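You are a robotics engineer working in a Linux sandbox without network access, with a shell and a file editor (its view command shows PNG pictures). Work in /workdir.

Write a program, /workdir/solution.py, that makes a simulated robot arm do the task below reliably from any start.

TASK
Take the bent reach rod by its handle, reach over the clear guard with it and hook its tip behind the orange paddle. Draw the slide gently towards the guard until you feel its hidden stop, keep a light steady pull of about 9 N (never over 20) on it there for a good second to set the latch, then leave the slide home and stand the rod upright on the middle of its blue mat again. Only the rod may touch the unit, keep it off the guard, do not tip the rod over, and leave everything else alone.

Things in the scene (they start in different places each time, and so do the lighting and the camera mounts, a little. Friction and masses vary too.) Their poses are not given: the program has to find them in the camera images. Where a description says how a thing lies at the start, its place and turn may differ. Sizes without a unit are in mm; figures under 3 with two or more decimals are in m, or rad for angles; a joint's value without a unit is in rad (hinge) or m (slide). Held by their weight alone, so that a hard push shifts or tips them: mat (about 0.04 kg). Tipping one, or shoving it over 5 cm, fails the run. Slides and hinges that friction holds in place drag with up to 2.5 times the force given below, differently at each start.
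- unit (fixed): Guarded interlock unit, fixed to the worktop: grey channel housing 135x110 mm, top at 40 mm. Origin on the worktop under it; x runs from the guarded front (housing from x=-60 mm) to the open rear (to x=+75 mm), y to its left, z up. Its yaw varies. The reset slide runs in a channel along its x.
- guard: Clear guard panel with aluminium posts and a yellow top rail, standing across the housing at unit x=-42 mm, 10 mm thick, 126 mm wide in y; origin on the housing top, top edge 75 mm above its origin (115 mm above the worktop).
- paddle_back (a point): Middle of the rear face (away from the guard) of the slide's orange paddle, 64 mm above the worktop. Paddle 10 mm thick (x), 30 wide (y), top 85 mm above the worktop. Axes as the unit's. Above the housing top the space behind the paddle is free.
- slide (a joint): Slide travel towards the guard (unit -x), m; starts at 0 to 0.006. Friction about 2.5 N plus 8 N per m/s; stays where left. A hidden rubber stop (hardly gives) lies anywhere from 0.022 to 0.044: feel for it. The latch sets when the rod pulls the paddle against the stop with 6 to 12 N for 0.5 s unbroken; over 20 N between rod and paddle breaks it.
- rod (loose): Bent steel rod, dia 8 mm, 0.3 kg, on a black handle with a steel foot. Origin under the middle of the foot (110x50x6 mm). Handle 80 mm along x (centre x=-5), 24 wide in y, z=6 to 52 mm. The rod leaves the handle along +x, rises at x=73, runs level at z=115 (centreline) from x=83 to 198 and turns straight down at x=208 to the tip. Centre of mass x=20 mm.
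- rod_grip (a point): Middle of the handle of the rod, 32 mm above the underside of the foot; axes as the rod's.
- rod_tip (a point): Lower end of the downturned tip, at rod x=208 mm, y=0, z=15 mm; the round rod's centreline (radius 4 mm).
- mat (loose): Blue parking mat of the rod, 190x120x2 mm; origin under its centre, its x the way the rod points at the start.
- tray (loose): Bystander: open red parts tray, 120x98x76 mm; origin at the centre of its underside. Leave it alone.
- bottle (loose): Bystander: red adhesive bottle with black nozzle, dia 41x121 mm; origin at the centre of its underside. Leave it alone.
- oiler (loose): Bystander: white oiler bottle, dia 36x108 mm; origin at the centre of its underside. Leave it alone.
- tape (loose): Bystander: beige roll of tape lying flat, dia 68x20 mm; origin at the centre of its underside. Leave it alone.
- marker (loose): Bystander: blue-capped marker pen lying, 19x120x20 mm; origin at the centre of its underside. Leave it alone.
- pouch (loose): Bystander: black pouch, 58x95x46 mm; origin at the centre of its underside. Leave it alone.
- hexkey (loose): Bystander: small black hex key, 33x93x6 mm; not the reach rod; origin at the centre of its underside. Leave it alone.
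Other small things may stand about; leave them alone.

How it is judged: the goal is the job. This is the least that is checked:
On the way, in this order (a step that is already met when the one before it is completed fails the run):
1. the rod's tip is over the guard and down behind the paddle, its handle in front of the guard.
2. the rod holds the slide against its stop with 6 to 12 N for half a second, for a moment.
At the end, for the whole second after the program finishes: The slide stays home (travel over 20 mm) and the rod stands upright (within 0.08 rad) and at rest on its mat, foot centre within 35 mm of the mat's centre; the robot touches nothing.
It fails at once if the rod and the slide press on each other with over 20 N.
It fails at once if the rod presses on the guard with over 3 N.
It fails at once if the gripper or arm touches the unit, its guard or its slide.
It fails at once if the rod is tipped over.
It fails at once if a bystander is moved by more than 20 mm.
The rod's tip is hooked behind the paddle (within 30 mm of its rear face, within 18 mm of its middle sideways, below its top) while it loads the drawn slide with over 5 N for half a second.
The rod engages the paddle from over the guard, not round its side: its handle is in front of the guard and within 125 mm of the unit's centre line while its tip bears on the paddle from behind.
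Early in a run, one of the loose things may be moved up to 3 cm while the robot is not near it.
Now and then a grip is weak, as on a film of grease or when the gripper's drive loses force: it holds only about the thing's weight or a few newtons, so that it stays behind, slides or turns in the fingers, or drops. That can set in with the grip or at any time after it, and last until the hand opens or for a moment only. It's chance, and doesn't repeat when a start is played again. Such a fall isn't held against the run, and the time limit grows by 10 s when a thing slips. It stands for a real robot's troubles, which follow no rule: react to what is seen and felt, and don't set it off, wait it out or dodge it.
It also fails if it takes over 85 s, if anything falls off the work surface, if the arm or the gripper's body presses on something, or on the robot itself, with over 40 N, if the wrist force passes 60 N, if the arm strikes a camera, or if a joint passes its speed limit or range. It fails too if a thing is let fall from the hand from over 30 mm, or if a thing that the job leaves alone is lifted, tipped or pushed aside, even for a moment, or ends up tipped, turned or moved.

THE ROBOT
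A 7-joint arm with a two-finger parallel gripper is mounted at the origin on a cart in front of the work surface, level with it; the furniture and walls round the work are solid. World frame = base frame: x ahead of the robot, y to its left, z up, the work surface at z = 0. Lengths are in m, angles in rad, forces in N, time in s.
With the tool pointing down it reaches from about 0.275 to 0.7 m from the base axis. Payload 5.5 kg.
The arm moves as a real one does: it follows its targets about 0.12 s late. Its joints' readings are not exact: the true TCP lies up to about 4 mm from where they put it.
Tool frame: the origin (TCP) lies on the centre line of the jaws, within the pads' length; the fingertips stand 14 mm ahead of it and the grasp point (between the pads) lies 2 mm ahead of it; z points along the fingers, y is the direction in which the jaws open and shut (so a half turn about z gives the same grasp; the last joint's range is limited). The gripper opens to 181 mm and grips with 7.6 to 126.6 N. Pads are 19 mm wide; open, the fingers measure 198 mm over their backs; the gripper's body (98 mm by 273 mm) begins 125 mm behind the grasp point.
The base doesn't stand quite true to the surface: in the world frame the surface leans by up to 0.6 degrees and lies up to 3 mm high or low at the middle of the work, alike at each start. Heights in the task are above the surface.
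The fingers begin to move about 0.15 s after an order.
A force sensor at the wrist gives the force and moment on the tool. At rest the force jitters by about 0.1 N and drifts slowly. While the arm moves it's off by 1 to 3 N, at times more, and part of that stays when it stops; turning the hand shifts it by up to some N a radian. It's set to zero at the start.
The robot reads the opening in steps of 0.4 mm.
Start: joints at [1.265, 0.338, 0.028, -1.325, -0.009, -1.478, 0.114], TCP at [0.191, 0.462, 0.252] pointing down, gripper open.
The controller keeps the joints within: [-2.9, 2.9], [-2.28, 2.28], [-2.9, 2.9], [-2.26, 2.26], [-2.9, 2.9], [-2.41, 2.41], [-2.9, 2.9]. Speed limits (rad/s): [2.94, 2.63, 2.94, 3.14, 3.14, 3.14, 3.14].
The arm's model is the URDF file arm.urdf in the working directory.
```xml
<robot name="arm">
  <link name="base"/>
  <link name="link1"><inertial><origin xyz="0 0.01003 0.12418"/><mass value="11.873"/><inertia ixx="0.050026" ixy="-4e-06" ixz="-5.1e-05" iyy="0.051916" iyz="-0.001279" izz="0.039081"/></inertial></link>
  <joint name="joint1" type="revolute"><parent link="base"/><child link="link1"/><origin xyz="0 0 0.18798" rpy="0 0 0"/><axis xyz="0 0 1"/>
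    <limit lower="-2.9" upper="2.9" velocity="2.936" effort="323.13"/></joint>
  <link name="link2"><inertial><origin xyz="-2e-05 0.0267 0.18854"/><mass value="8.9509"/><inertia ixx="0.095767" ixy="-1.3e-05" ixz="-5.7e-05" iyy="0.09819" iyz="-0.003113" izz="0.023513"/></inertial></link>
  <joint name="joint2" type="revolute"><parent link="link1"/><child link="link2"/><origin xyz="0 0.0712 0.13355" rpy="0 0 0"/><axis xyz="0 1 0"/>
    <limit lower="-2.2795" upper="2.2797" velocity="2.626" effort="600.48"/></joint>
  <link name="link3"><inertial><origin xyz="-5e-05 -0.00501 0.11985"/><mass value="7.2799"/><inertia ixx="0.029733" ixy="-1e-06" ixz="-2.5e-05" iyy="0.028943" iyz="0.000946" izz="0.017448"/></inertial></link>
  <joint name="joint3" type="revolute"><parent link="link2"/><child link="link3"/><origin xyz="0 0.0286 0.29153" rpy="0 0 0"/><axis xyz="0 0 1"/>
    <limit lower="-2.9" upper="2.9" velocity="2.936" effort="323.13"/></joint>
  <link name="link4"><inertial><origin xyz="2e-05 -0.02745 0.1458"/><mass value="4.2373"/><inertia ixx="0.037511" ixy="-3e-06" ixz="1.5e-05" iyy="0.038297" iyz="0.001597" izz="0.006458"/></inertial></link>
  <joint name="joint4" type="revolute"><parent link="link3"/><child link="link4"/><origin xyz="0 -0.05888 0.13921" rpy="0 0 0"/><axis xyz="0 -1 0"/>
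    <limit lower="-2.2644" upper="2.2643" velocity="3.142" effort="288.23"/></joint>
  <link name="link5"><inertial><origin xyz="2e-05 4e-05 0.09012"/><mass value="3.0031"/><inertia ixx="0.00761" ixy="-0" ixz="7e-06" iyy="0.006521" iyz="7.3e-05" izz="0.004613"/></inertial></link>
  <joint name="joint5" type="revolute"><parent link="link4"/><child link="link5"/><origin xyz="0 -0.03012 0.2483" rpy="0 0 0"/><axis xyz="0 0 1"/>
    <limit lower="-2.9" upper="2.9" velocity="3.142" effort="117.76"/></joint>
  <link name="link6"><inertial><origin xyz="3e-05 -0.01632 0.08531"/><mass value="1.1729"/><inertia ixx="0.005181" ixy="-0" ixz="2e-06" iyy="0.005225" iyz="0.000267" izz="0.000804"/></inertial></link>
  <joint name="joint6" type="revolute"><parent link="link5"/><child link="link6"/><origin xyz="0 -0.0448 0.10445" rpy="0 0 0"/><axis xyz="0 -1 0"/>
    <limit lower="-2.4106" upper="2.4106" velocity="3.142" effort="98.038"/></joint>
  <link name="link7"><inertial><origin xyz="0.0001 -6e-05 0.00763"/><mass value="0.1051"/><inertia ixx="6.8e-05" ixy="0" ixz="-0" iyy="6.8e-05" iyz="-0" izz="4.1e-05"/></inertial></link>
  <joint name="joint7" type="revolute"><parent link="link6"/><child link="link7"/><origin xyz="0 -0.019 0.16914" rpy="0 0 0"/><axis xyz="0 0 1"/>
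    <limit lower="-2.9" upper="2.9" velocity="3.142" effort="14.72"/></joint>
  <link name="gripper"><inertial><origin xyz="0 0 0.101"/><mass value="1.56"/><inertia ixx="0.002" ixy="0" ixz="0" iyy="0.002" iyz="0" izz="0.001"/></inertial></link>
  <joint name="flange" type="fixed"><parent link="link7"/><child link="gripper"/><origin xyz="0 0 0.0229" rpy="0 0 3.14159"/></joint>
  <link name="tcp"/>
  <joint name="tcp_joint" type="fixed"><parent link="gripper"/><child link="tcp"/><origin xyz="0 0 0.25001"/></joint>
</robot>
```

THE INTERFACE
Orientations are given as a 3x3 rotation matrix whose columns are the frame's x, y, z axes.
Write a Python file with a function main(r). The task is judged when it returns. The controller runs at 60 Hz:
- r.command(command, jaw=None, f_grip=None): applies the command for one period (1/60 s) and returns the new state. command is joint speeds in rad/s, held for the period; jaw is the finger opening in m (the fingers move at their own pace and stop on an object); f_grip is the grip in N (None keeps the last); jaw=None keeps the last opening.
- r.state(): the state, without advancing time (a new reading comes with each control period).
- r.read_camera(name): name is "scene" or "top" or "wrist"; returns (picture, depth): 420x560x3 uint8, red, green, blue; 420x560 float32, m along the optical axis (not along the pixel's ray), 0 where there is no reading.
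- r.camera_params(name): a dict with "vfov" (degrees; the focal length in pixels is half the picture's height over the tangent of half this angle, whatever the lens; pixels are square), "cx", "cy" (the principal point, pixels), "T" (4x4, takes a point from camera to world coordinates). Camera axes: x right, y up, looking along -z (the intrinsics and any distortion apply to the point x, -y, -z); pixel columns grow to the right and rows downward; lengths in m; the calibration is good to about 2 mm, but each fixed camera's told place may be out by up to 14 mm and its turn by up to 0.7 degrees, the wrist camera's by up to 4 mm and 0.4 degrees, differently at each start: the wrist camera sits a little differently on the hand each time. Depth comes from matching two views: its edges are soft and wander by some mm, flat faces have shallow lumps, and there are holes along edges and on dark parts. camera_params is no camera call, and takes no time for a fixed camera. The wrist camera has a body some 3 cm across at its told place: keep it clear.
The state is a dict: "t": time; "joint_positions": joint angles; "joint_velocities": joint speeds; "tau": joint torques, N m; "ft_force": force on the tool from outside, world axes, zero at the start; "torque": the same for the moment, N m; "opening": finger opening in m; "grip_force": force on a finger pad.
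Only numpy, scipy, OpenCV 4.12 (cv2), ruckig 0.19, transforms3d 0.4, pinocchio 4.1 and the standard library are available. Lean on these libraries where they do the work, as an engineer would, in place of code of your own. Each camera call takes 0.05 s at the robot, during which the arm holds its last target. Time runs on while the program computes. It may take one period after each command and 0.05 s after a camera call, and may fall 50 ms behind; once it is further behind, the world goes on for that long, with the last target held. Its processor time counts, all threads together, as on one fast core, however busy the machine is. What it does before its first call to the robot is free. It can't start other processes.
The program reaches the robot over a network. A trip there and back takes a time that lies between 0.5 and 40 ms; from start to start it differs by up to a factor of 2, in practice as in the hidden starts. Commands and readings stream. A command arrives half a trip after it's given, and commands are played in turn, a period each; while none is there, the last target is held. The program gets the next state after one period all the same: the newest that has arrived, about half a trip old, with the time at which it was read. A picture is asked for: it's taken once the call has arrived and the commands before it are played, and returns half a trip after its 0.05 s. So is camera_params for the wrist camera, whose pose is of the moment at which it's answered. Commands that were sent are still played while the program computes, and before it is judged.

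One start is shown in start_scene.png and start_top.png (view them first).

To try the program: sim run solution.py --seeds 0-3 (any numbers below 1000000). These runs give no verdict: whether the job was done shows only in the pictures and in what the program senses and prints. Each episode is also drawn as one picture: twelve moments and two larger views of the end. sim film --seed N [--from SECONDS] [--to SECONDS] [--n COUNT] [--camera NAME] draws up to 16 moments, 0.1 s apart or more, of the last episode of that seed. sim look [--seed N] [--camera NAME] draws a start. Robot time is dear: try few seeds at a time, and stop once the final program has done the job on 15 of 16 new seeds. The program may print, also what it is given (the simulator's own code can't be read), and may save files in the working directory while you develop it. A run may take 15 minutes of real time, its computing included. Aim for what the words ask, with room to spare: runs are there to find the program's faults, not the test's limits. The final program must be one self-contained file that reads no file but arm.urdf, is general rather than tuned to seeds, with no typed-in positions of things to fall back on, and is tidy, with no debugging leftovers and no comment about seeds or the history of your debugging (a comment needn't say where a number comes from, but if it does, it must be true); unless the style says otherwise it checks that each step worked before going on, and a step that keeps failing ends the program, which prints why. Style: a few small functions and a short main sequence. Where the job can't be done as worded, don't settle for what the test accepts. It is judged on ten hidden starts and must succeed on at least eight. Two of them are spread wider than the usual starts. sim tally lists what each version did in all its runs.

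View /workdir/start_scene.png

View /workdir/start_top.png

```bash
cd /workdir; ls -la; cat arm.urdf | head -80; sim --help; sim run --help; sim look --help; sim film --help; nproc; python3 -V
```

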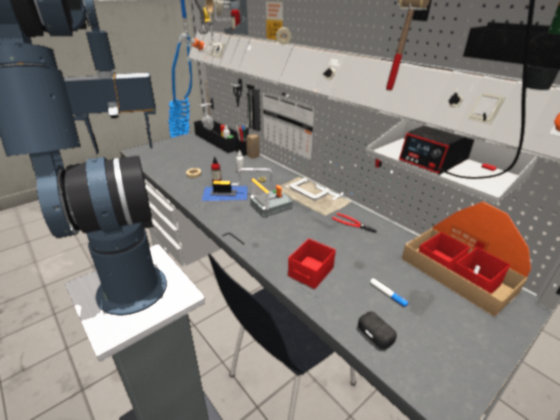

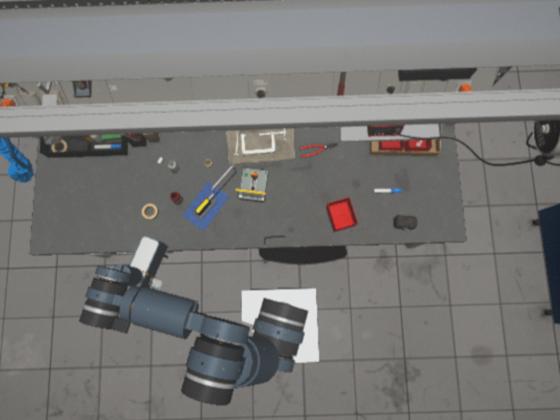

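```text
total 612
drwxr-xr-x  3 agent agent   4096 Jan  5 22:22 .
drwxr-xr-x 23 root  root    4096 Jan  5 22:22 ..
-rw-r--r--  1 agent agent   3493 Jan  1  1970 arm.urdf
drwxr-xr-x  2 agent agent   4096 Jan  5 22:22 pics
-rw-r--r--  1 agent agent 304228 Jan  1  1970 start_scene.png
-rw-r--r--  1 agent agent 300336 Jan  1  1970 start_top.png
<robot name="arm">
  <link name="base"/>
  <link name="link1"><inertial><origin xyz="0 0.01003 0.12418"/><mass value="11.873"/><inertia ixx="0.050026" ixy="-4e-06" ixz="-5.1e-05" iyy="0.051916" iyz="-0.001279" izz="0.039081"/></inertial></link>
  <joint name="joint1" type="revolute"><parent link="base"/><child link="link1"/><origin xyz="0 0 0.18798" rpy="0 0 0"/><axis xyz="0 0 1"/>
    <limit lower="-2.9" upper="2.9" velocity="2.936" effort="323.13"/></joint>
  <link name="link2"><inertial><origin xyz="-2e-05 0.0267 0.18854"/><mass value="8.9509"/><inertia ixx="0.095767" ixy="-1.3e-05" ixz="-5.7e-05" iyy="0.09819" iyz="-0.003113" izz="0.023513"/></inertial></link>
  <joint name="joint2" type="revolute"><parent link="link1"/><child link="link2"/><origin xyz="0 0.0712 0.13355" rpy="0 0 0"/><axis xyz="0 1 0"/>
    <limit lower="-2.2795" upper="2.2797" velocity="2.626" effort="600.48"/></joint>
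  <link name="link3"><inertial><origin xyz="-5e-05 -0.00501 0.11985"/><mass value="7.2799"/><inertia ixx="0.029733" ixy="-1e-06" ixz="-2.5e-05" iyy="0.028943" iyz="0.000946" izz="0.017448"/></inertial></link>
  <joint name="joint3" type="revolute"><parent link="link2"/><child link="link3"/><origin xyz="0 0.0286 0.29153" rpy="0 0 0"/><axis xyz="0 0 1"/>
    <limit lower="-2.9" upper="2.9" velocity="2.936" effort="323.13"/></joint>
  <link name="link4"><inertial><origin xyz="2e-05 -0.02745 0.1458"/><mass value="4.2373"/><inertia ixx="0.037511" ixy="-3e-06" ixz="1.5e-05" iyy="0.038297" iyz="0.001597" izz="0.006458"/></inertial></link>
  <joint name="joint4" type="revolute"><parent link="link3"/><child link="link4"/><origin xyz="0 -0.05888 0.13921" rpy="0 0 0"/><axis xyz="0 -1 0"/>
    <limit lower="-2.2644" upper="2.2643" velocity="3.142" effort="288.23"/></joint>
  <link name="link5"><inertial><origin xyz="2e-05 4e-05 0.09012"/><mass value="3.0031"/><inertia ixx="0.00761" ixy="-0" ixz="7e-06" iyy="0.006521" iyz="7.3e-05" izz="0.004613"/></inertial></link>
  <joint name="joint5" type="revolute"><parent link="link4"/><child link="link5"/><origin xyz="0 -0.03012 0.2483" rpy="0 0 0"/><axis xyz="0 0 1"/>
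    <limit lower="-2.9" upper="2.9" velocity="3.142" effort="117.76"/></joint>
  <link name="link6"><inertial><origin xyz="3e-05 -0.01632 0.08531"/><mass value="1.1729"/><inertia ixx="0.005181" ixy="-0" ixz="2e-06" iyy="0.005225" iyz="0.000267" izz="0.000804"/></inertial></link>
  <joint name="joint6" type="revolute"><parent link="link5"/><child link="link6"/><origin xyz="0 -0.0448 0.10445" rpy="0 0 0"/><axis xyz="0 -1 0"/>
    <limit lower="-2.4106" upper="2.4106" velocity="3.142" effort="98.038"/></joint>
  <link name="link7"><inertial><origin xyz="0.0001 -6e-05 0.00763"/><mass value="0.1051"/><inertia ixx="6.8e-05" ixy="0" ixz="-0" iyy="6.8e-05" iyz="-0" izz="4.1e-05"/></inertial></link>
  <joint name="joint7" type="revolute"><parent link="link6"/><child link="link7"/><origin xyz="0 -0.019 0.16914" rpy="0 0 0"/><axis xyz="0 0 1"/>
    <limit lower="-2.9" upper="2.9" velocity="3.142" effort="14.72"/></joint>
  <link name="gripper"><inertial><origin xyz="0 0 0.101"/><mass value="1.56"/><inertia ixx="0.002" ixy="0" ixz="0" iyy="0.002" iyz="0" izz="0.001"/></inertial></link>
  <joint name="flange" type="fixed"><parent link="link7"/><child link="gripper"/><origin xyz="0 0 0.0229" rpy="0 0 3.14159"/></joint>
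  <link name="tcp"/>
  <joint name="tcp_joint" type="fixed"><parent link="gripper"/><child link="tcp"/><origin xyz="0 0 0.25001"/></joint>
</robot>usage: sim [-h] {run,look,film,tally} ...

positional arguments:
  {run,look,film,tally}

options:
  -h, --help            show this help message and exit
usage: sim run [-h] [--seeds SEEDS] [--film] program

positional arguments:
  program

options:
  -h, --help     show this help message and exit
  --seeds SEEDS
  --film
usage: sim look [-h] [--seed SEED] [--camera CAMERA]

options:
  -h, --help       show this help message and exit
  --seed SEED
  --camera CAMERA
usage: sim film [-h] [--seed SEED] [--from START] [--to STOP] [--n N]
                [--camera CAMERA]

options:
  -h, --help       show this help message and exit
  --seed SEED
  --from START
  --to STOP
  --n N
  --camera CAMERA
4
Python 3.13.15
```

```bash
cd /workdir; for s in 1 2 3 4 5 6; do sim look --seed $s --camera top; done; sim look --seed 1 --camera wrist; sim look --seed 1; ls pics; python3 -c "import matplotlib; print('mpl')"; python3 -c "import cv2, pinocchio, ruckig; print('ok')"
```

```text
picture: /workdir/pics/look_1.png
picture: /workdir/pics/look_2.png
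picture: /workdir/pics/look_3.png
picture: /workdir/pics/look_4.png
picture: /workdir/pics/look_5.png
picture: /workdir/pics/look_6.png
picture: /workdir/pics/look_7.png
picture: /workdir/pics/look_8.png
look_1.png
look_2.png
look_3.png
look_4.png
look_5.png
look_6.png
look_7.png
look_8.png
ok
Traceback (most recent call last):
  File "<string>", line 1, in <module>
    import matplotlib; print('mpl')
    ^^^^^^^^^^^^^^^^^
ModuleNotFoundError: No module named 'matplotlib'
```

```bash
cd /workdir; python3 -c "
import cv2,numpy as np
ims=[cv2.imread(f'pics/look_{i}.png') for i in range(1,7)]
print(ims[0].shape)
ims=[cv2.resize(i[100:270,90:450],None,fx=2.2,fy=2.2,interpolation=cv2.INTER_CUBIC) for i in ims]
cv2.imwrite('/tmp/m.png',np.vstack([np.hstack(ims[i:i+2]) for i in (0,2,4)]))"
```

View /tmp/m.png

View /workdir/pics/look_7.png

```text
(420, 560, 3)
```

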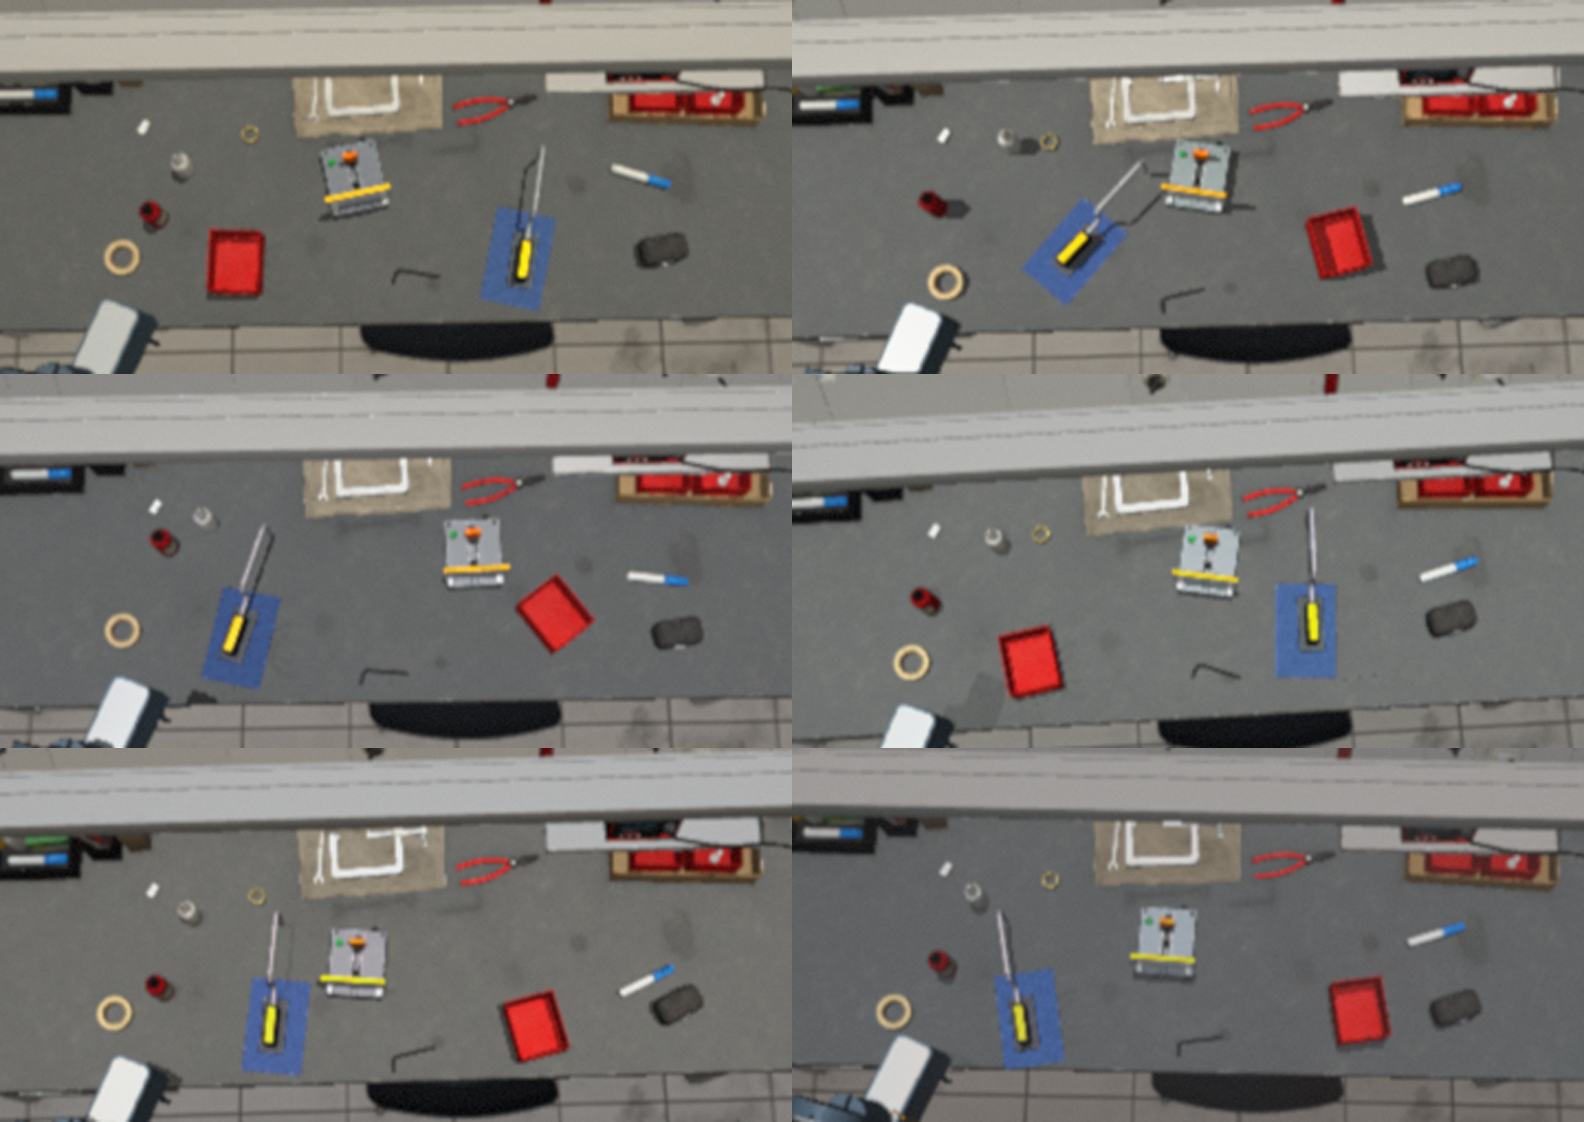

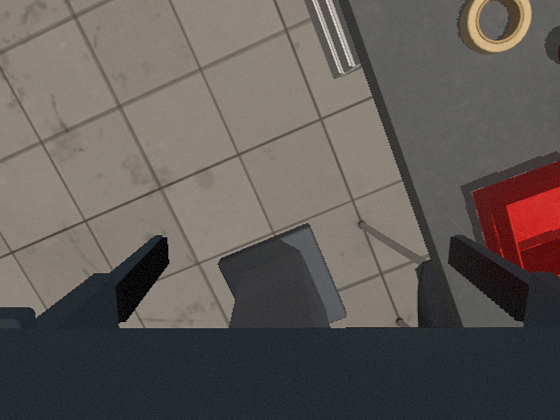

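```bash
cd /workdir; mkdir -p dev; cat > dev/p0.py <<'E'
import numpy as np, pickle, pinocchio as pin
def main(r):
    np.set_printoptions(precision=4,suppress=True)
    m=pin.buildModelFromUrdf('arm.urdf');d=m.createData()
    s=r.state();print(s)
    pin.framesForwardKinematics(m,d,np.array(s['joint_positions']))
    T=d.oMf[m.getFrameId('tcp')].homogeneous;print(T)
    o={}
    for c in('scene','top','wrist'):
        p=r.camera_params(c);print(c,p);o[c]=(p,*r.read_camera(c));print(r.state()['t'])
    print(np.linalg.inv(T)@np.array(p['T']))
    pickle.dump(o,open('dev/p0.pkl','wb'))
    for i in range(60):
        s=r.command(np.zeros(7),jaw=0.06)
        if i%4==0:print(s['t'],s['opening'],s['ft_force'],s['torque'])
E
sim run dev/p0.py --seeds 1
```

```text
seed 1: ran (2.53 s)
  peaks (forces smoothed over 0.04 s; joint_speed as a share of its limit): {'wrist_N': 0.05, 'joint_speed': 0.0}
  printed:
    {'t': 0.0, 'joint_positions': array([ 1.2648,  0.3387,  0.0281, -1.3256, -0.0092, -1.4785,  0.1141]), 'joint_velocities': array([-0.0006, -0.0001,  0.0006,  0.0001,  0.0008,  0.0011, -0.0001]), 'tau': array([  0.3958, -55.7795,  -3.3007,  25.667 ,  -1.7129,  -0.0419,
             0.0108]), 'ft_force': array([0., 0., 0.]), 'torque': array([ 0.0043, -0.0099,  0.0029]), 'grip_force': 0.0, 'opening': 0.180975}
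    [[ 0.3827  0.9239 -0.0004  0.1912]
     [ 0.9239 -0.3827 -0.0009  0.4617]
     [-0.001  -0.0001 -1.      0.252 ]
     [ 0.      0.      0.      1.    ]]
    scene {'vfov': 62.15097209967229, 'cx': 274.391035873752, 'cy': 209.05534750656022, 'T': array([[ 0.7707,  0.3353, -0.5418, -0.1227],
           [-0.6372,  0.4019, -0.6576, -0.8419],
           [-0.0027,  0.8521,  0.5234,  0.7283],
           [ 0.    ,  0.    ,  0.    ,  1.    ]])}
    0.0583
    top {'vfov': 47.89843716756752, 'cx': 278.3670573519004, 'cy': 200.06827176086495, 'T': array([[-0.0187,  0.9815, -0.1906,  0.1255],
           [-0.9998, -0.0206, -0.0084, -0.0251],
           [-0.0122,  0.1904,  0.9816,  2.0383],
           [ 0.    ,  0.    ,  0.    ,  1.    ]])}
    0.1333
    wrist {'vfov': 55.93602690164908, 'cx': 277.0690424326654, 'cy': 208.63001452291567, 'T': array([[ 0.9237,  0.3733,  0.086 ,  0.2011],
           [-0.3831,  0.9004,  0.2063,  0.5441],
           [-0.0004, -0.2235,  0.9747,  0.483 ],
           [ 0.    ,  0.    ,  0.    ,  1.    ]])}
    0.2167
    [[-0.0004  0.9749  0.2225  0.0797]
     [ 1.      0.0003  0.0005 -0.0225]
     [ 0.0004  0.2225 -0.9749 -0.231 ]
     [ 0.      0.      0.      1.    ]]
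    0.2333 0.180975 [ 0.0211 -0.0559  0.0621] [ 0.0059 -0.0045  0.007 ]
    0.3 0.180975 [-0.0621 -0.0532  0.0145] [0.0068 0.0004 0.005 ]
    0.3667 0.180975 [ 0.1135 -0.022   0.0084] [-0.0137  0.0051 -0.002 ]
    0.4333 0.17602199999999998 [-0.051   0.0131 -0.0812] [ 0.0061 -0.014  -0.0028]
    0.5 0.164211 [ 0.0758 -0.0257  0.1074] [-0.0031 -0.0043 -0.0003]
    0.5667 0.150114 [0.038  0.0363 0.0519] [-0.0135  0.0024 -0.0049]
    0.6333 0.135636 [-0.0291  0.0662 -0.022 ] [-0.0036  0.0054  0.0023]
    0.7 0.121158 [0.011  0.1212 0.0665] [-0.0024  0.0127  0.0007]
    0.7667 0.10668 [0.0583 0.0538 0.0961] [0.0063 0.0056 0.0122]
    0.8333 0.09220199999999999 [-0.0126  0.0425  0.1108] [-0.0012 -0.0035  0.0055]
    0.9 0.077724 [ 0.0056 -0.0278  0.0201] [0.0043 0.0026 0.0007]
    0.9667 0.065151 [-0.0224  0.0687  0.0399] [ 0.0013  0.0025 -0.0099]
    1.0333 0.061341 [-0.0071 -0.0222  0.0272] [0.0051 0.0004 0.0008]
    1.1 0.060198 [-0.0581 -0.0238  0.0645] [-0.0109 -0.0061 -0.0009]
    1.1667 0.060198 [-0.096   0.1179  0.0624] [-0.0107  0.0002 -0.0028]
seed 1 drawn, picture: /workdir/pics/film_1_1.png
1 run
```

```bash
cd /workdir; cat > dev/u.py <<'E'
import numpy as np,cv2,pickle
np.set_printoptions(precision=4,suppress=True,linewidth=180)
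def cloud(p,d):
    f=210/np.tan(np.radians(p['vfov'])/2)
    v,u=np.mgrid[:420,:560]
    P=np.stack([(u-p['cx'])/f*d,-(v-p['cy'])/f*d,-d],-1)
    T=np.array(p['T']);return P@T[:3,:3].T+T[:3,3]
E
python3 -c "
import sys;sys.path.insert(0,'dev')
from u import *
o=pickle.load(open('dev/p0.pkl','rb'))
im=np.zeros((800,800,3),np.uint8);im2=np.zeros((800,1000,3),np.uint8)
for c in('scene','top'):
    p,rgb,d=o[c];P=cloud(p,d);m=(d>0)&(abs(P[...,1])<0.7)
    Q=P[m];u=((Q[:,0]+.2)*500).astype(int);v=((1.4-Q[:,2])*500).astype(int);k=(u>=0)&(u<800)&(v>=0)&(v<800)
    im[v[k],u[k]]=rgb[m][k][:,::-1]//2+120
    m=(d>0)&(P[...,2]>-.05)&(P[...,2]<.5);Q=P[m]
    u=((1-Q[:,1])*500).astype(int);v=((1.4-Q[:,0])*500).astype(int);k=(u>=0)&(u<999)&(v>=0)&(v<799)
    for a in (0,1):
      for b in (0,1): im2[v[k]+a,u[k]+b]=rgb[m][k][:,::-1]
for i in range(0,800,100): im[i]=80;im[:,i]=80;im2[i]=80;im2[:,i]=80
cv2.imwrite('/tmp/m.png',np.hstack([im,im2]))"
```

View /tmp/m.png

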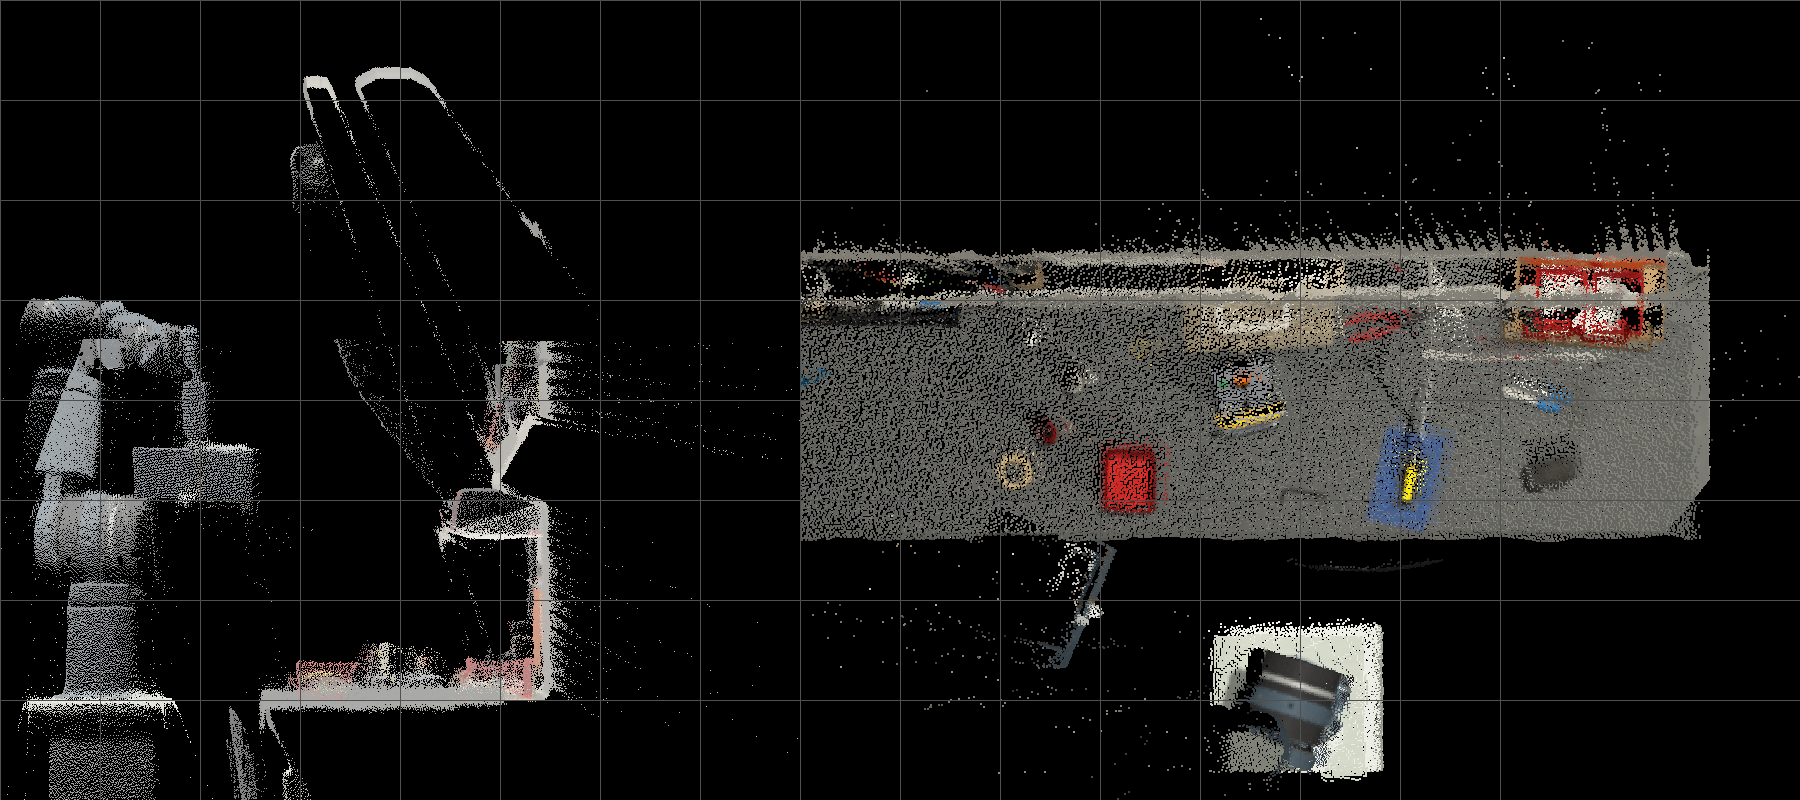

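```bash
cd /workdir; python3 -c "
import sys;sys.path.insert(0,'dev')
from u import *
o=pickle.load(open('dev/p0.pkl','rb'))
p,rgb,d=o['top'];P=cloud(p,d);h=cv2.cvtColor(rgb,cv2.COLOR_RGB2HSV)
for n,lo,hi in(('blue',(100,90,50),(125,255,255)),('yel',(18,130,110),(38,255,255)),('or',(5,150,110),(17,255,255))):
    m=cv2.inRange(h,lo,hi);k,l=cv2.connectedComponents(m)
    for i in range(1,k):
        s=(l==i)&(d>0)
        if s.sum()>4: print(n,(l==i).sum(),s.sum(),np.median(P[s],0),np.percentile(P[s][:,2],[10,90]),np.median(h[s],0),np.round(cv2.minAreaRect(P[s][:,:2].astype('f'))[1],3))
"
cat > dev/p1.py <<'E'
import numpy as np, pickle, cv2, pinocchio as pin
from scipy.spatial.transform import Rotation
DT=1/60
m=pin.buildModelFromUrdf('arm.urdf');d=m.createData();F=m.getFrameId('tcp')
def fk(q):
    pin.framesForwardKinematics(m,d,q);return d.oMf[F].homogeneous.copy()
def down(p,yaw):
    T=np.eye(4);T[:3,:3]=Rotation.from_euler('xz',[np.pi,yaw]).as_matrix();T[:3,3]=p;return T
def cloud(p,d):
    f=210/np.tan(np.radians(p['vfov'])/2)
    v,u=np.mgrid[:420,:560]
    P=np.stack([(u-p['cx'])/f*d,-(v-p['cy'])/f*d,-d],-1)
    T=np.array(p['T']);return P@T[:3,:3].T+T[:3,3]
def main(r):
    np.set_printoptions(precision=4,suppress=True)
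    q=np.array(r.state()['joint_positions'])
    def move(T,dur):
        nonlocal q
        A=fk(q);w=pin.log3(T[:3,:3]@A[:3,:3].T);n=int(dur*60)
        for i in range(1,n+1):
            u=i/n;s=u**3*(10-15*u+6*u*u)
            C=fk(q);e=np.r_[A[:3,3]+s*(T[:3,3]-A[:3,3])-C[:3,3],pin.log3(pin.exp3(w*s)@A[:3,:3]@C[:3,:3].T)]
            J=pin.computeFrameJacobian(m,d,q,F,pin.LOCAL_WORLD_ALIGNED)
            dq=np.linalg.pinv(J)@e;q=q+dq;r.command(dq/DT)
        for i in range(30): s=r.command(np.zeros(7))
        print(s['t'],q,s['joint_positions']-q,s['ft_force'],s['torque'])
    o={}
    def shot(n,c='wrist'):
        o[n]=(r.camera_params(c),*r.read_camera(c),fk(r.state()['joint_positions']))
    shot('top','top');shot('scene','scene')
    p,rgb,dd,_=o['top'];P=cloud(p,dd);h=cv2.cvtColor(rgb,cv2.COLOR_RGB2HSV)
    ok=(dd>0)&(P[...,0]>.3)&(P[...,0]<.75)&(abs(P[...,1])<.55)&(abs(P[...,2]-.06)<.1)
    def blobs(lo,hi):
        k,l=cv2.connectedComponents(cv2.inRange(h,lo,hi)*ok.astype('u1'));return sorted([P[l==i] for i in range(1,k)],key=len)[::-1]
    def ax(Q):
        v=np.linalg.svd(Q[:,:2]-Q[:,:2].mean(0),full_matrices=False)[2][0];return np.arctan(v[1]/v[0])
    M=blobs((100,90,50),(125,255,255))[0];mc=M.mean(0);my=ax(M)
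    G=[b for b in blobs((18,130,110),(38,255,255)) if np.linalg.norm((b.mean(0)-mc)[:2])>.1][0];gc=G.mean(0);gy=ax(G);gy-=np.sign(gy)*np.pi/2
    print(mc,my,gc,gy)
    move(down([gc[0]-.01*np.cos(gy),gc[1]-.01*np.sin(gy),.2],gy),2.5);shot('unit')
    move(down([mc[0]+.04*np.cos(my),mc[1]+.04*np.sin(my),.2],my),2);shot('rod')
    move(down([mc[0]+.015*np.cos(my),mc[1]+.015*np.sin(my),.10],my),1);shot('rod2')
    move(down([mc[0]+.015*np.cos(my),mc[1]+.015*np.sin(my),.05],my),1) if 0 else None
    pickle.dump(o,open('dev/v_%d.pkl'%(abs(mc[1])*1e4),'wb'))
E
sim run dev/p1.py --seeds 1-3; ls dev
python3 -c "
import sys,glob;sys.path.insert(0,'dev')
from u import *
R=[]
for f in sorted(glob.glob('dev/v_*.pkl')):
    o=pickle.load(open(f,'rb'));R.append(np.hstack([o[k][1][...,::-1] for k in('unit','rod','rod2')]))
def hm(k):
    z=cloud(o[k][0],o[k][2])[...,2];c=cv2.applyColorMap(np.clip((z+.01)/.14*255,0,255).astype('u1'),cv2.COLORMAP_TURBO);c[o[k][2]==0]=0;return c
R.append(np.hstack([hm(k) for k in('unit','rod','rod2')]))
cv2.imwrite('/tmp/m.png',np.vstack(R))"
```

View /tmp/m.png

```text
blue 686 420 [0.6497 1.0773 0.1962] [0.0182 0.3421] [100.  229.  129.5] [0.277 0.126]
blue 59 43 [0.793  0.7396 0.0227] [0.0171 0.0433] [104. 183. 153.] [0.069 0.018]
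blue 51 50 [ 0.5888 -0.4948  0.0102] [0.0014 0.0178] [104.  172.5 161.5] [0.047 0.022]
blue 808 807 [ 0.4373 -0.1944  0.0016] [-0.0069  0.0088] [109. 125. 140.] [0.117 0.188]
blue 34 30 [ 0.5333 -1.5143 -0.5095] [-0.5444 -0.4916] [105. 200.  51.] [0.023 0.066]
blue 569 550 [ 0.4106 -1.5032 -0.6399] [-0.7284 -0.5537] [105. 201.  51.] [0.061 0.374]
blue 110 109 [ 0.2769 -1.5056 -0.5731] [-0.6099 -0.5397] [105. 195.  50.] [0.151 0.024]
blue 5 5 [ 0.3075 -1.5    -0.628 ] [-0.6569 -0.6192] [105. 189.  50.] [0.015 0.005]
blue 16 16 [ 0.1624 -1.4939 -0.6975] [-0.7335 -0.6671] [105. 187.  51.] [0.024 0.022]
blue 16 16 [ 0.1242 -1.4946 -0.6559] [-0.676  -0.6422] [105. 197.  51.] [0.04  0.018]
blue 19 19 [ 0.1133 -1.4959 -0.7088] [-0.7431 -0.6799] [105. 194.  51.] [0.02  0.051]
blue 6 6 [ 0.1237 -1.497  -0.6029] [-0.6143 -0.5927] [105.5 194.   50. ] [0.007 0.018]
blue 6 6 [ 0.1179 -1.5022 -0.5739] [-0.5853 -0.562 ] [105.  191.5  50. ] [0.007 0.02 ]
blue 12 12 [ 0.0771 -1.4991 -0.7247] [-0.7529 -0.6965] [105.  176.5  52. ] [0.03  0.012]
blue 8 8 [ 0.086  -1.4903 -0.6414] [-0.6542 -0.6275] [104.  196.5  50. ] [0.024 0.009]
blue 7 7 [ 0.0585 -1.4969 -0.6727] [-0.7042 -0.6577] [104. 190.  51.] [0.022 0.01 ]
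blue 6 6 [ 0.0594 -1.495  -0.6096] [-0.6207 -0.5942] [105.  199.   50.5] [0.007 0.016]
blue 18 13 [ 0.0246 -1.5094 -0.7256] [-0.7749 -0.7028] [105. 199.  50.] [0.03  0.034]
blue 7 7 [ 0.0257 -1.5021 -0.6651] [-0.6703 -0.6348] [104. 195.  50.] [0.018 0.006]
blue 5 5 [ 0.0048 -1.4964 -0.649 ] [-0.6562 -0.6175] [103. 194.  50.] [0.017 0.007]
blue 7 7 [-0.0224 -1.5063 -0.6569] [-0.6652 -0.6475] [105. 199.  50.] [0.021 0.005]
blue 8 8 [-0.0642 -1.5214 -0.7708] [-0.7796 -0.7224] [106.  134.   51.5] [0.026 0.03 ]
blue 6 6 [-0.0587 -1.5012 -0.6909] [-0.7005 -0.6722] [103.5 201.5  50. ] [0.007 0.011]
blue 10 9 [-0.0701 -1.5129 -0.6516] [-0.6758 -0.6354] [104. 189.  50.] [0.026 0.011]
yel 91 78 [0.5636 0.1052 0.0804] [0.0425 0.1023] [ 23.  194.5 227.5] [0.031 0.133]
yel 87 86 [ 0.4339 -0.2177  0.0458] [0.0382 0.0544] [ 27.  226.5 237. ] [0.021 0.073]
or 113 112 [ 0.783  -0.6514  0.5105] [0.5028 0.5205] [ 11. 223. 193.] [0.047 0.045]
or 79 79 [0.7849 0.917  0.5374] [0.5244 0.6464] [ 11. 221. 157.] [0.274 0.028]
or 12 11 [ 0.7214 -0.6567  0.0511] [0.0452 0.0631] [  9. 161. 138.] [0.011 0.045]
or 18 18 [ 0.7227 -0.5128  0.0389] [0.0286 0.0442] [  8. 163. 132.] [0.008 0.085]
or 5 5 [ 0.7151 -0.5876  0.0478] [0.0416 0.0506] [  9. 156. 131.] [0.001 0.022]
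or 7 7 [ 0.7111 -0.6154  0.0518] [0.0452 0.0571] [  8. 160. 141.] [0.005 0.028]
or 22 22 [0.6381 0.1167 0.0801] [0.066  0.0859] [ 13.  223.5 212. ] [0.024 0.014]
seed 1: ran (8.7 s)
  peaks (forces smoothed over 0.04 s; joint_speed as a share of its limit): {'wrist_N': 1.87, 'joint_speed': 0.24}
  printed:
    [ 0.4389 -0.2049  0.0019] -0.1973607355870862 [0.5605 0.1011 0.089 ] 0.22108964914516238
    3.1333 [ 0.4153  0.5895 -0.2635 -1.1424  0.1468 -1.4274 -0.0476] [ 0.0009 -0.0009 -0.0003  0.0003 -0.0001  0.0001 -0.0001] [-1.3925 -0.0381  0.1461] [ 0.0043  0.0038 -0.0137]
    5.7167 [-0.079   0.5585 -0.4131 -1.2369  0.218  -1.3892 -0.2775] [ 0.0006 -0.0012  0.      0.0003 -0.      0.0001  0.0001] [-1.6075  0.3964  0.3032] [ 0.0061 -0.001  -0.0102]
    7.3083 [-0.0526  0.5998 -0.4284 -1.4863  0.2645 -1.113  -0.3348] [-0.     -0.     -0.001   0.001  -0.0001 -0.0002 -0.    ] [-1.4763  0.1354  0.2351] [ 0.0093 -0.0014 -0.0167]
seed 2: ran (8.75 s)
  peaks (forces smoothed over 0.04 s; joint_speed as a share of its limit): {'wrist_N': 1.75, 'joint_speed': 0.3}
  printed:
    [0.4984 0.2583 0.0155] -0.7477856094664886 [0.5958 0.0002 0.1031] -0.21431405116750057
    3.1417 [ 0.2463  0.6767 -0.321  -1.0147  0.1998 -1.4774  0.1881] [ 0.0005 -0.001  -0.0003  0.0001 -0.      0.0002 -0.    ] [-0.5506 -0.5581  0.0286] [ 0.0112 -0.0155 -0.017 ]
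    5.7417 [ 0.7099  0.6975 -0.4416 -1.0229  0.2794 -1.4741  1.0824] [-0.0008 -0.0006  0.0001  0.0003 -0.0002  0.      0.0001] [-0.8143 -0.195   0.1112] [-0.0144 -0.0004 -0.0084]
    7.3417 [ 0.7826  0.7534 -0.4529 -1.2356  0.3241 -1.2228  1.0753] [ 0.0002  0.0001 -0.0011  0.0009 -0.0001 -0.0002  0.0003] [-1.0251 -0.1081  0.1621] [-0.0123  0.0005  0.0003]
seed 3: ran (8.76 s)
  peaks (forces smoothed over 0.04 s; joint_speed as a share of its limit): {'wrist_N': 1.82, 'joint_speed': 0.41}
  printed:
    [0.4539 0.3186 0.0038] -0.2513680080760366 [ 0.5753 -0.1506  0.0933] -0.0002234950229875743
    3.1417 [-0.0059  0.6847 -0.3497 -1.0107  0.2193 -1.4788 -0.3015] [ 0.0007 -0.0011 -0.0004 -0.0001 -0.0001  0.0003 -0.0002] [-0.0525 -0.5376 -0.2297] [-0.0003 -0.0044 -0.0153]
    5.75 [ 0.8386  0.6967 -0.4059 -1.0106  0.2573 -1.4788  0.7474] [-0.0006 -0.0009 -0.0003  0.0001 -0.0001  0.0001 -0.    ] [ 0.1819 -0.5148 -0.1063] [-0.0154 -0.0029 -0.0111]
    7.35 [ 0.9125  0.7377 -0.4275 -1.2516  0.3021 -1.2144  0.7304] [ 0.0003  0.      0.0002  0.0009 -0.0001 -0.0002  0.0003] [-0.1739 -0.605  -0.2197] [-0.0131 -0.0014 -0.0099]
seed 1 drawn, picture: /workdir/pics/film_4_1.png
seed 2 drawn, picture: /workdir/pics/film_4_2.png
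seed 3 drawn, picture: /workdir/pics/film_4_3.png
3 run
p0.pkl
p0.py
p1.py
u.py
v_2049.pkl
v_2582.pkl
v_3185.pkl
```

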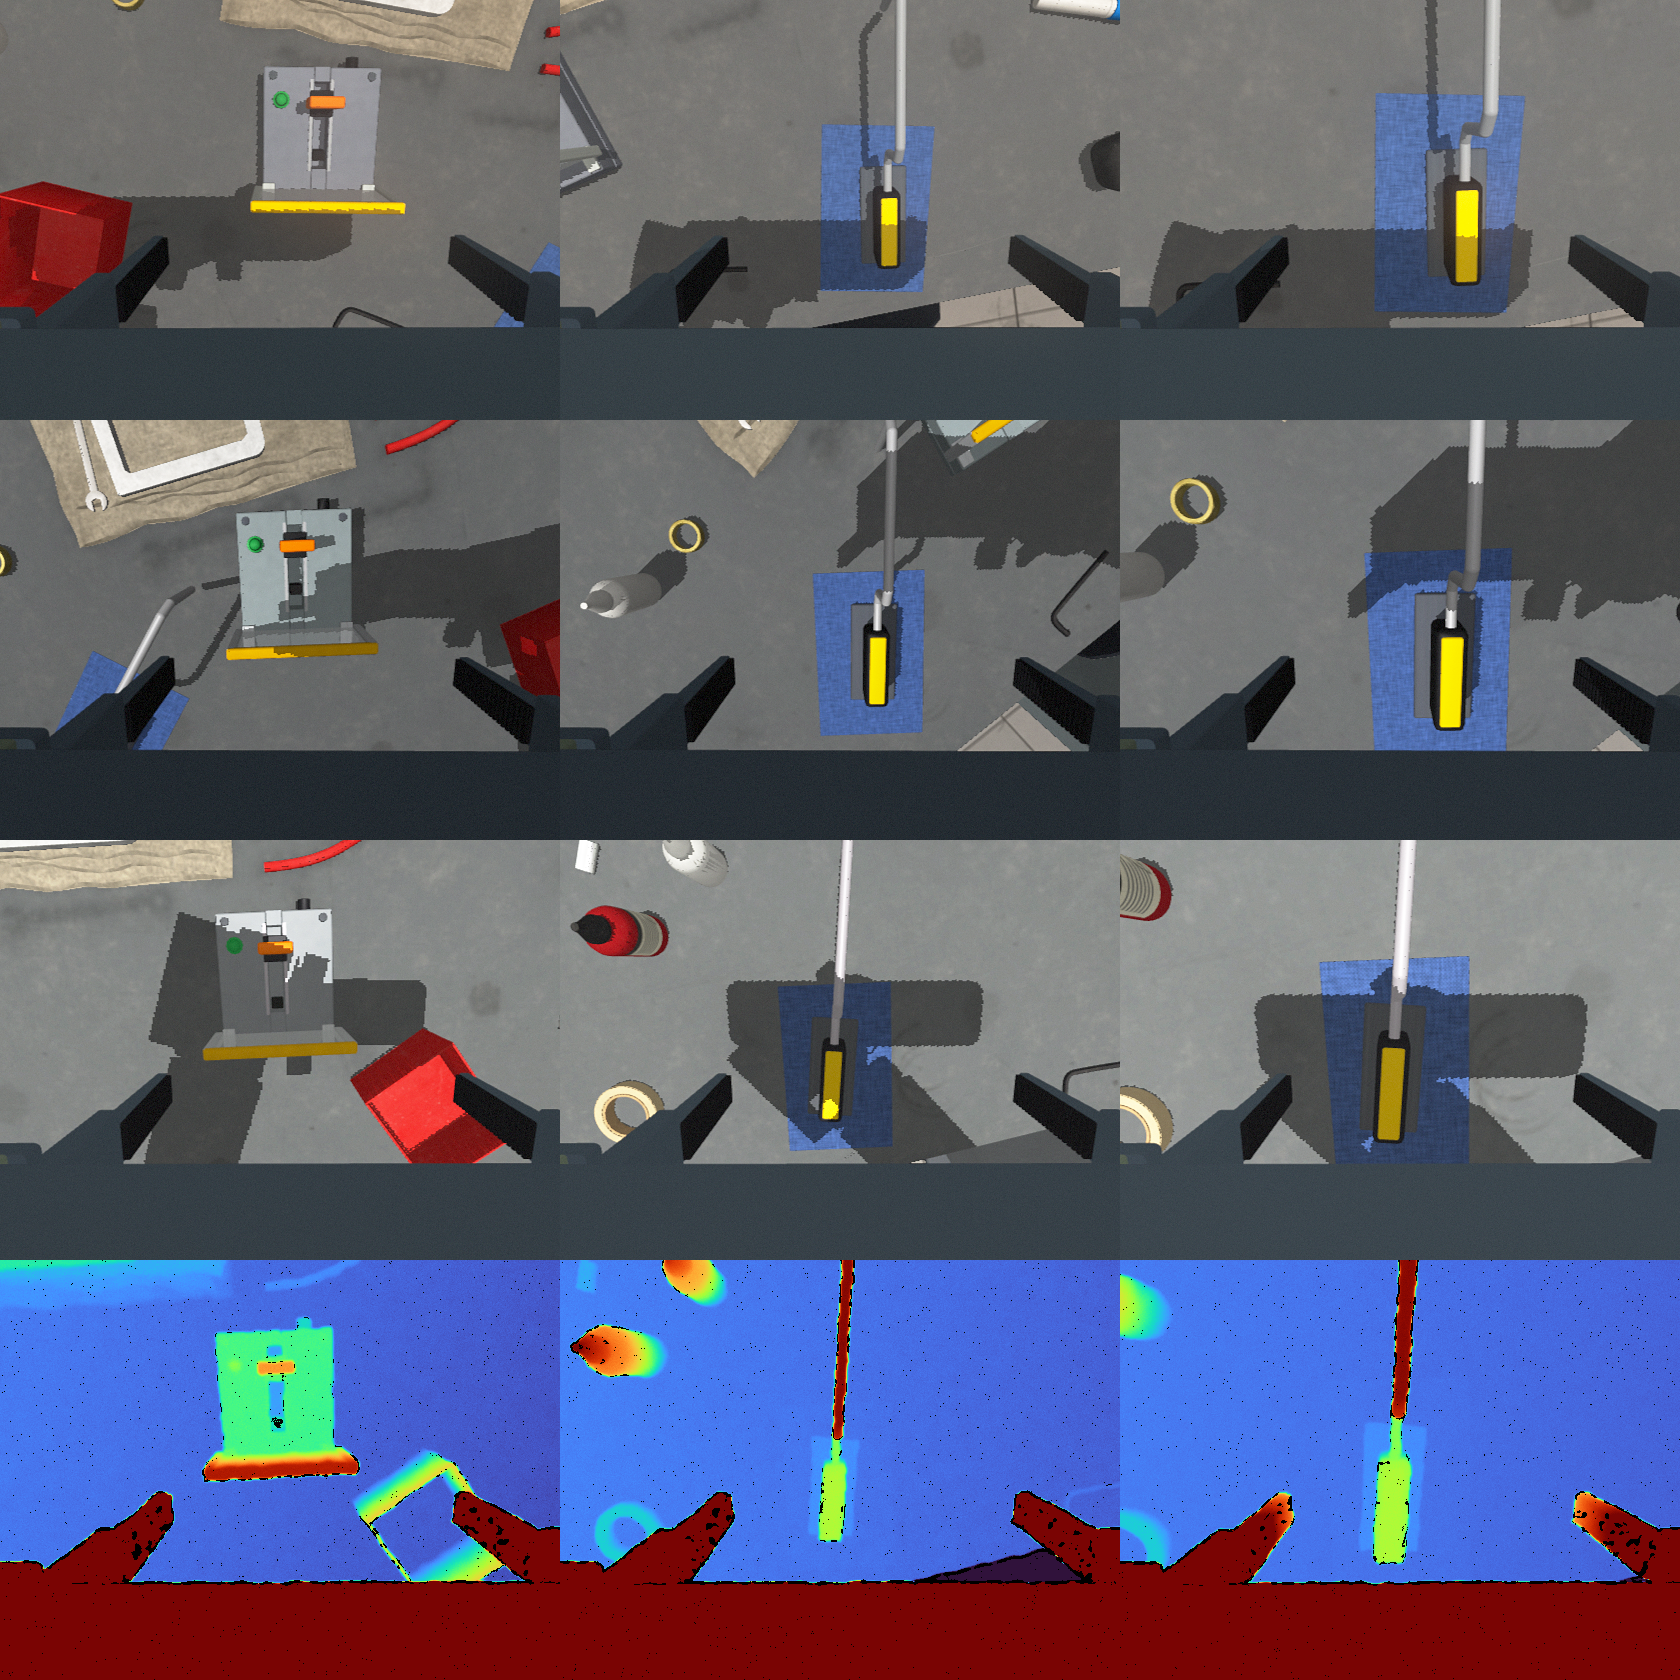

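```bash
cd /workdir; cat > dev/a.py <<'E'
import sys,glob;sys.path.insert(0,'dev')
from u import *
for f in sorted(glob.glob('dev/v_*.pkl')):
    o=pickle.load(open(f,'rb'));print(f)
    for k in('unit','rod','rod2'):
        p,rgb,d,T=o[k];P=cloud(p,d);h=cv2.cvtColor(rgb,cv2.COLOR_RGB2HSV);C=p['T'][:3,3];ray=cloud(p,np.ones_like(d))-C
        Q=P[(d>0)&(abs(P[...,2])<.02)]
        for t in(.006,.003,.002):
            c=np.linalg.lstsq(np.c_[Q[:,:2],np.ones(len(Q))],Q[:,2],rcond=None)[0];e=Q[:,2]-Q[:,:2]@c[:2]-c[2];Q=Q[abs(e)<t]
        H=P[...,2]-P[...,:2]@c[:2]-c[2]
        print(' ',k,'plane',c[:2],round(T[:2,3]@c[:2]+c[2],4),e.std().round(5),'cam',(np.linalg.inv(T)@p['T'])[:3,3],p['vfov'])
        for n,lo,hi in(('blue',(100,90,30),(125,255,255)),('yel',(18,130,70),(38,255,255)),('or',(5,150,70),(17,255,255))):
            m=cv2.inRange(h,lo,hi);m[325:]=0;kk,l=cv2.connectedComponents(m)
            for i in range(1,kk):
                s=(l==i)&(d>0)
                if s.sum()>150:
                    hh=np.median(H[s]);z=np.median(P[s][:,2]);R=ray[l==i];X=C+R*((z-C[2])/R[:,2:])
                    r=cv2.minAreaRect(X[:,:2].astype('f'))
                    print('    ',n,s.sum(),'h',np.percentile(H[s],[25,50,75]),np.percentile(h[s],[3,97],axis=0).T.ravel().round(),np.array(r[0]),np.array(r[1]),round(r[2],2))
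                    if n=='yel' and abs(hh-.052)<.01: yc=np.array(r[0])
        if k!='unit':
            s=(d>0)&(abs(H-.117)<.008);s[:,:240]=0;s[:,400:]=0;s[230:]=0
            X=P[s][:,:2]-yc;a=np.median(np.arctan2(X[:,1],X[:,0]));print('     rod',np.degrees(a)%90,np.median(H[s]),np.percentile(np.linalg.norm(X,axis=1),[1,99]))
            u=np.array([np.cos(a),np.sin(a)]);x=(P[...,:2]-yc)@u;y=(P[...,:2]-yc)@[-u[1],u[0]]
            if k=='rod2':print([(int(x0*1e3),int(1e3*np.median(H[s]))) for x0 in np.arange(-.06,.1,.004) if (s:=(abs(y)<.002)&(abs(x-x0)<.001)&(d>0)).any()])
E
python3 dev/a.py
```

```text
dev/v_2049.pkl
  unit plane [0.0036 0.011 ] 0.0078 0.0009 cam [ 0.0796 -0.0226 -0.2312] 55.93602690164908
     blue 575 h [-0.      0.0006  0.0013] [109. 111. 110. 129. 134. 168.] [ 0.5395 -0.1965] [0.0376 0.0355] 6.29
     blue 152 h [0.0003 0.0011 0.0043] [109. 111. 114. 131. 136. 169.] [ 0.461  -0.1789] [0.0168 0.0331] 12.7
     yel 1808 h [0.1105 0.1124 0.1132] [ 20.  28. 161. 255. 139. 255.] [0.5648 0.0839] [0.0103 0.1251] 11.97
     or 463 h [0.0749 0.0819 0.0831] [  9.  16. 158. 214. 123. 253.] [0.6457 0.1024] [0.0097 0.031 ] 12.69
  rod plane [0.006  0.0119] 0.0052 0.00087 cam [ 0.0796 -0.0225 -0.2313] 55.93602690164908
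     blue 9759 h [-0.0002  0.0004  0.001 ] [108. 113.  97. 130.  92. 181.] [ 0.4548 -0.2264] [0.1174 0.1887] 78.2
     blue 2359 h [-0.      0.0005  0.0011] [109. 112. 101. 123. 149. 182.] [ 0.4842 -0.2721] [0.0423 0.1105] 77.63
     yel 1141 h [0.0526 0.0534 0.054 ] [ 23.  29. 173. 255. 110. 255.] [ 0.4442 -0.2347] [0.0159 0.0695] 80.12
     rod 80.33162297998443 0.11828596442494319 [0.079 0.191]
  rod2 plane [0.0055 0.012 ] 0.0047 0.00077 cam [ 0.0797 -0.0225 -0.2311] 55.93602690164908
     blue 16392 h [-0.0001  0.0004  0.0009] [108. 112. 101. 130.  94. 187.] [ 0.4552 -0.2262] [0.1176 0.1886] 78.23
     blue 3953 h [-0.      0.0005  0.0011] [109. 113.  98. 123. 156. 189.] [ 0.484  -0.2734] [0.0405 0.1103] 77.55
     yel 2112 h [0.053  0.0535 0.054 ] [ 22.  29. 154. 255. 100. 255.] [ 0.4447 -0.2346] [0.0163 0.0693] 80.5
     rod 80.31497097308632 0.11828352735375264 [0.077  0.1389]
[(-55, 11), (-47, 27), (-39, 105), (-35, 51), (-31, 53), (-27, 53), (-23, 54), (-19, 53), (-15, 53), (-11, 53), (-7, 53), (-3, 53), (0, 54), (4, 53), (8, 53), (12, 53), (16, 53), (20, 53), (24, 53), (28, 53), (32, 255), (36, 52), (40, 43), (44, 44), (48, 44), (52, 44), (56, 45), (60, 30), (64, 28), (68, 20), (72, 22), (76, 108), (80, 90), (84, 115), (88, 118), (92, 118), (96, 118)]
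dev/v_2582.pkl
  unit plane [0.0069 0.0072] 0.0041 0.00096 cam [ 0.0796 -0.0224 -0.2311] 55.93602690164908
     blue 1914 h [-0.0001  0.0005  0.0012] [109. 112. 122. 148. 135. 169.] [0.538  0.2563] [0.042  0.1112] 48.91
     blue 1341 h [0.     0.0006 0.0013] [109. 112. 124. 149.  79. 169.] [0.494  0.1842] [0.0312 0.0839] 47.45
     yel 1685 h [0.1114 0.113  0.1138] [ 20.  24. 167. 255. 105. 241.] [0.5764 0.0073] [0.125  0.0104] 80.11
     or 403 h [0.0797 0.0826 0.0835] [ 10.  17. 194. 255. 114. 253.] [ 0.6597 -0.0077] [0.0293 0.0102] 80.82
  rod plane [0.0028 0.0064] 0.0051 0.00088 cam [ 0.0798 -0.0224 -0.231 ] 55.93602690164908
     blue 12379 h [-0.0002  0.0004  0.001 ] [109. 112. 122. 146.  94. 179.] [0.4827 0.2544] [0.1198 0.1898] 49.1
     yel 451 h [0.1114 0.1131 0.1138] [ 20.  24. 168. 255. 144. 243.] [0.5843 0.0569] [0.0302 0.0099] 80.09
     yel 1133 h [0.0532 0.0538 0.0544] [ 23.  28. 179. 255. 110. 255.] [0.4811 0.2514] [0.0166 0.0698] 47.36
     rod 47.14916170952783 0.11868714462942935 [0.0796 0.2113]
  rod2 plane [0.0024 0.0067] 0.0052 0.00078 cam [ 0.0797 -0.0225 -0.231 ] 55.93602690164908
     blue 18400 h [-0.0001  0.0004  0.0009] [109. 112. 125. 146.  89. 192.] [0.4889 0.2495] [0.1195 0.1744] 49.04
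     yel 270 h [0.0054 0.0087 0.0104] [ 21.  26. 130. 159.  72. 225.] [0.7176 0.3087] [0.0151 0.0289] 30.15
     yel 2029 h [0.0531 0.0537 0.0542] [ 24.  29. 194. 255. 136. 255.] [0.4815 0.2516] [0.0164 0.0695] 47.29
     rod 47.184331945170506 0.11897391538651242 [0.0787 0.1581]
[(-60, 11), (-47, 31), (-39, 45), (-35, 51), (-31, 53), (-27, 53), (-23, 53), (-19, 53), (-15, 53), (-11, 54), (-7, 54), (-3, 53), (0, 53), (4, 53), (8, 54), (12, 54), (16, 53), (20, 54), (24, 53), (28, 53), (32, 54), (36, 52), (40, 46), (44, 45), (48, 46), (52, 255), (56, 45), (60, 45), (64, 44), (68, 46), (72, 50), (76, 59), (80, 111), (84, 116), (88, 119), (92, 119), (96, 118)]
dev/v_3185.pkl
  unit plane [0.0051 0.0135] 0.0064 0.00089 cam [ 0.0796 -0.0224 -0.2311] 55.93602690164908
     yel 1807 h [0.1115 0.1128 0.1135] [ 21.  23. 171. 255. 135. 160.] [ 0.5725 -0.13  ] [0.0104 0.1253] 2.71
     or 347 h [0.0774 0.0825 0.0835] [ 11.  16. 173. 255. 121. 255.] [ 0.6542 -0.1261] [0.0103 0.0289] 2.77
  rod plane [0.0032 0.0121] 0.0088 0.00087 cam [ 0.0797 -0.0224 -0.2311] 55.93602690164908
     blue 12630 h [-0.0001  0.0004  0.001 ] [108. 113. 110. 139.  81. 191.] [0.4593 0.3402] [0.1192 0.189 ] 77.95
     yel 1148 h [0.053  0.0537 0.0542] [ 23.  30. 190. 255. 102. 255.] [0.4601 0.3461] [0.0166 0.07  ] 72.21
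     rod 71.79017948736163 0.11854642190248747 [0.0781 0.2023]
  rod2 plane [0.0027 0.0122] 0.0085 0.00078 cam [ 0.0797 -0.0226 -0.2311] 55.93602690164908
     blue 19872 h [-0.0001  0.0004  0.0009] [108. 112. 111. 137.  87. 213.] [0.4637 0.3394] [0.1187 0.1807] 77.86
     yel 2102 h [0.053  0.0535 0.0541] [ 23.  25. 191. 255. 102. 177.] [0.4603 0.3457] [0.0165 0.0696] 72.14
     rod 71.71526652950286 0.118603919637414 [0.0784 0.1499]
[(-43, 38), (-35, 51), (-31, 53), (-27, 54), (-23, 54), (-19, 53), (-15, 54), (-11, 53), (-7, 53), (-3, 53), (0, 53), (4, 53), (8, 53), (12, 53), (16, 53), (20, 53), (24, 53), (28, 54), (32, 54), (36, 52), (40, 47), (44, 46), (48, 256), (52, 46), (56, 46), (60, 46), (64, 46), (68, 50), (72, 85), (76, 107), (80, 111), (84, 116), (88, 118), (92, 119), (96, 118)]
```

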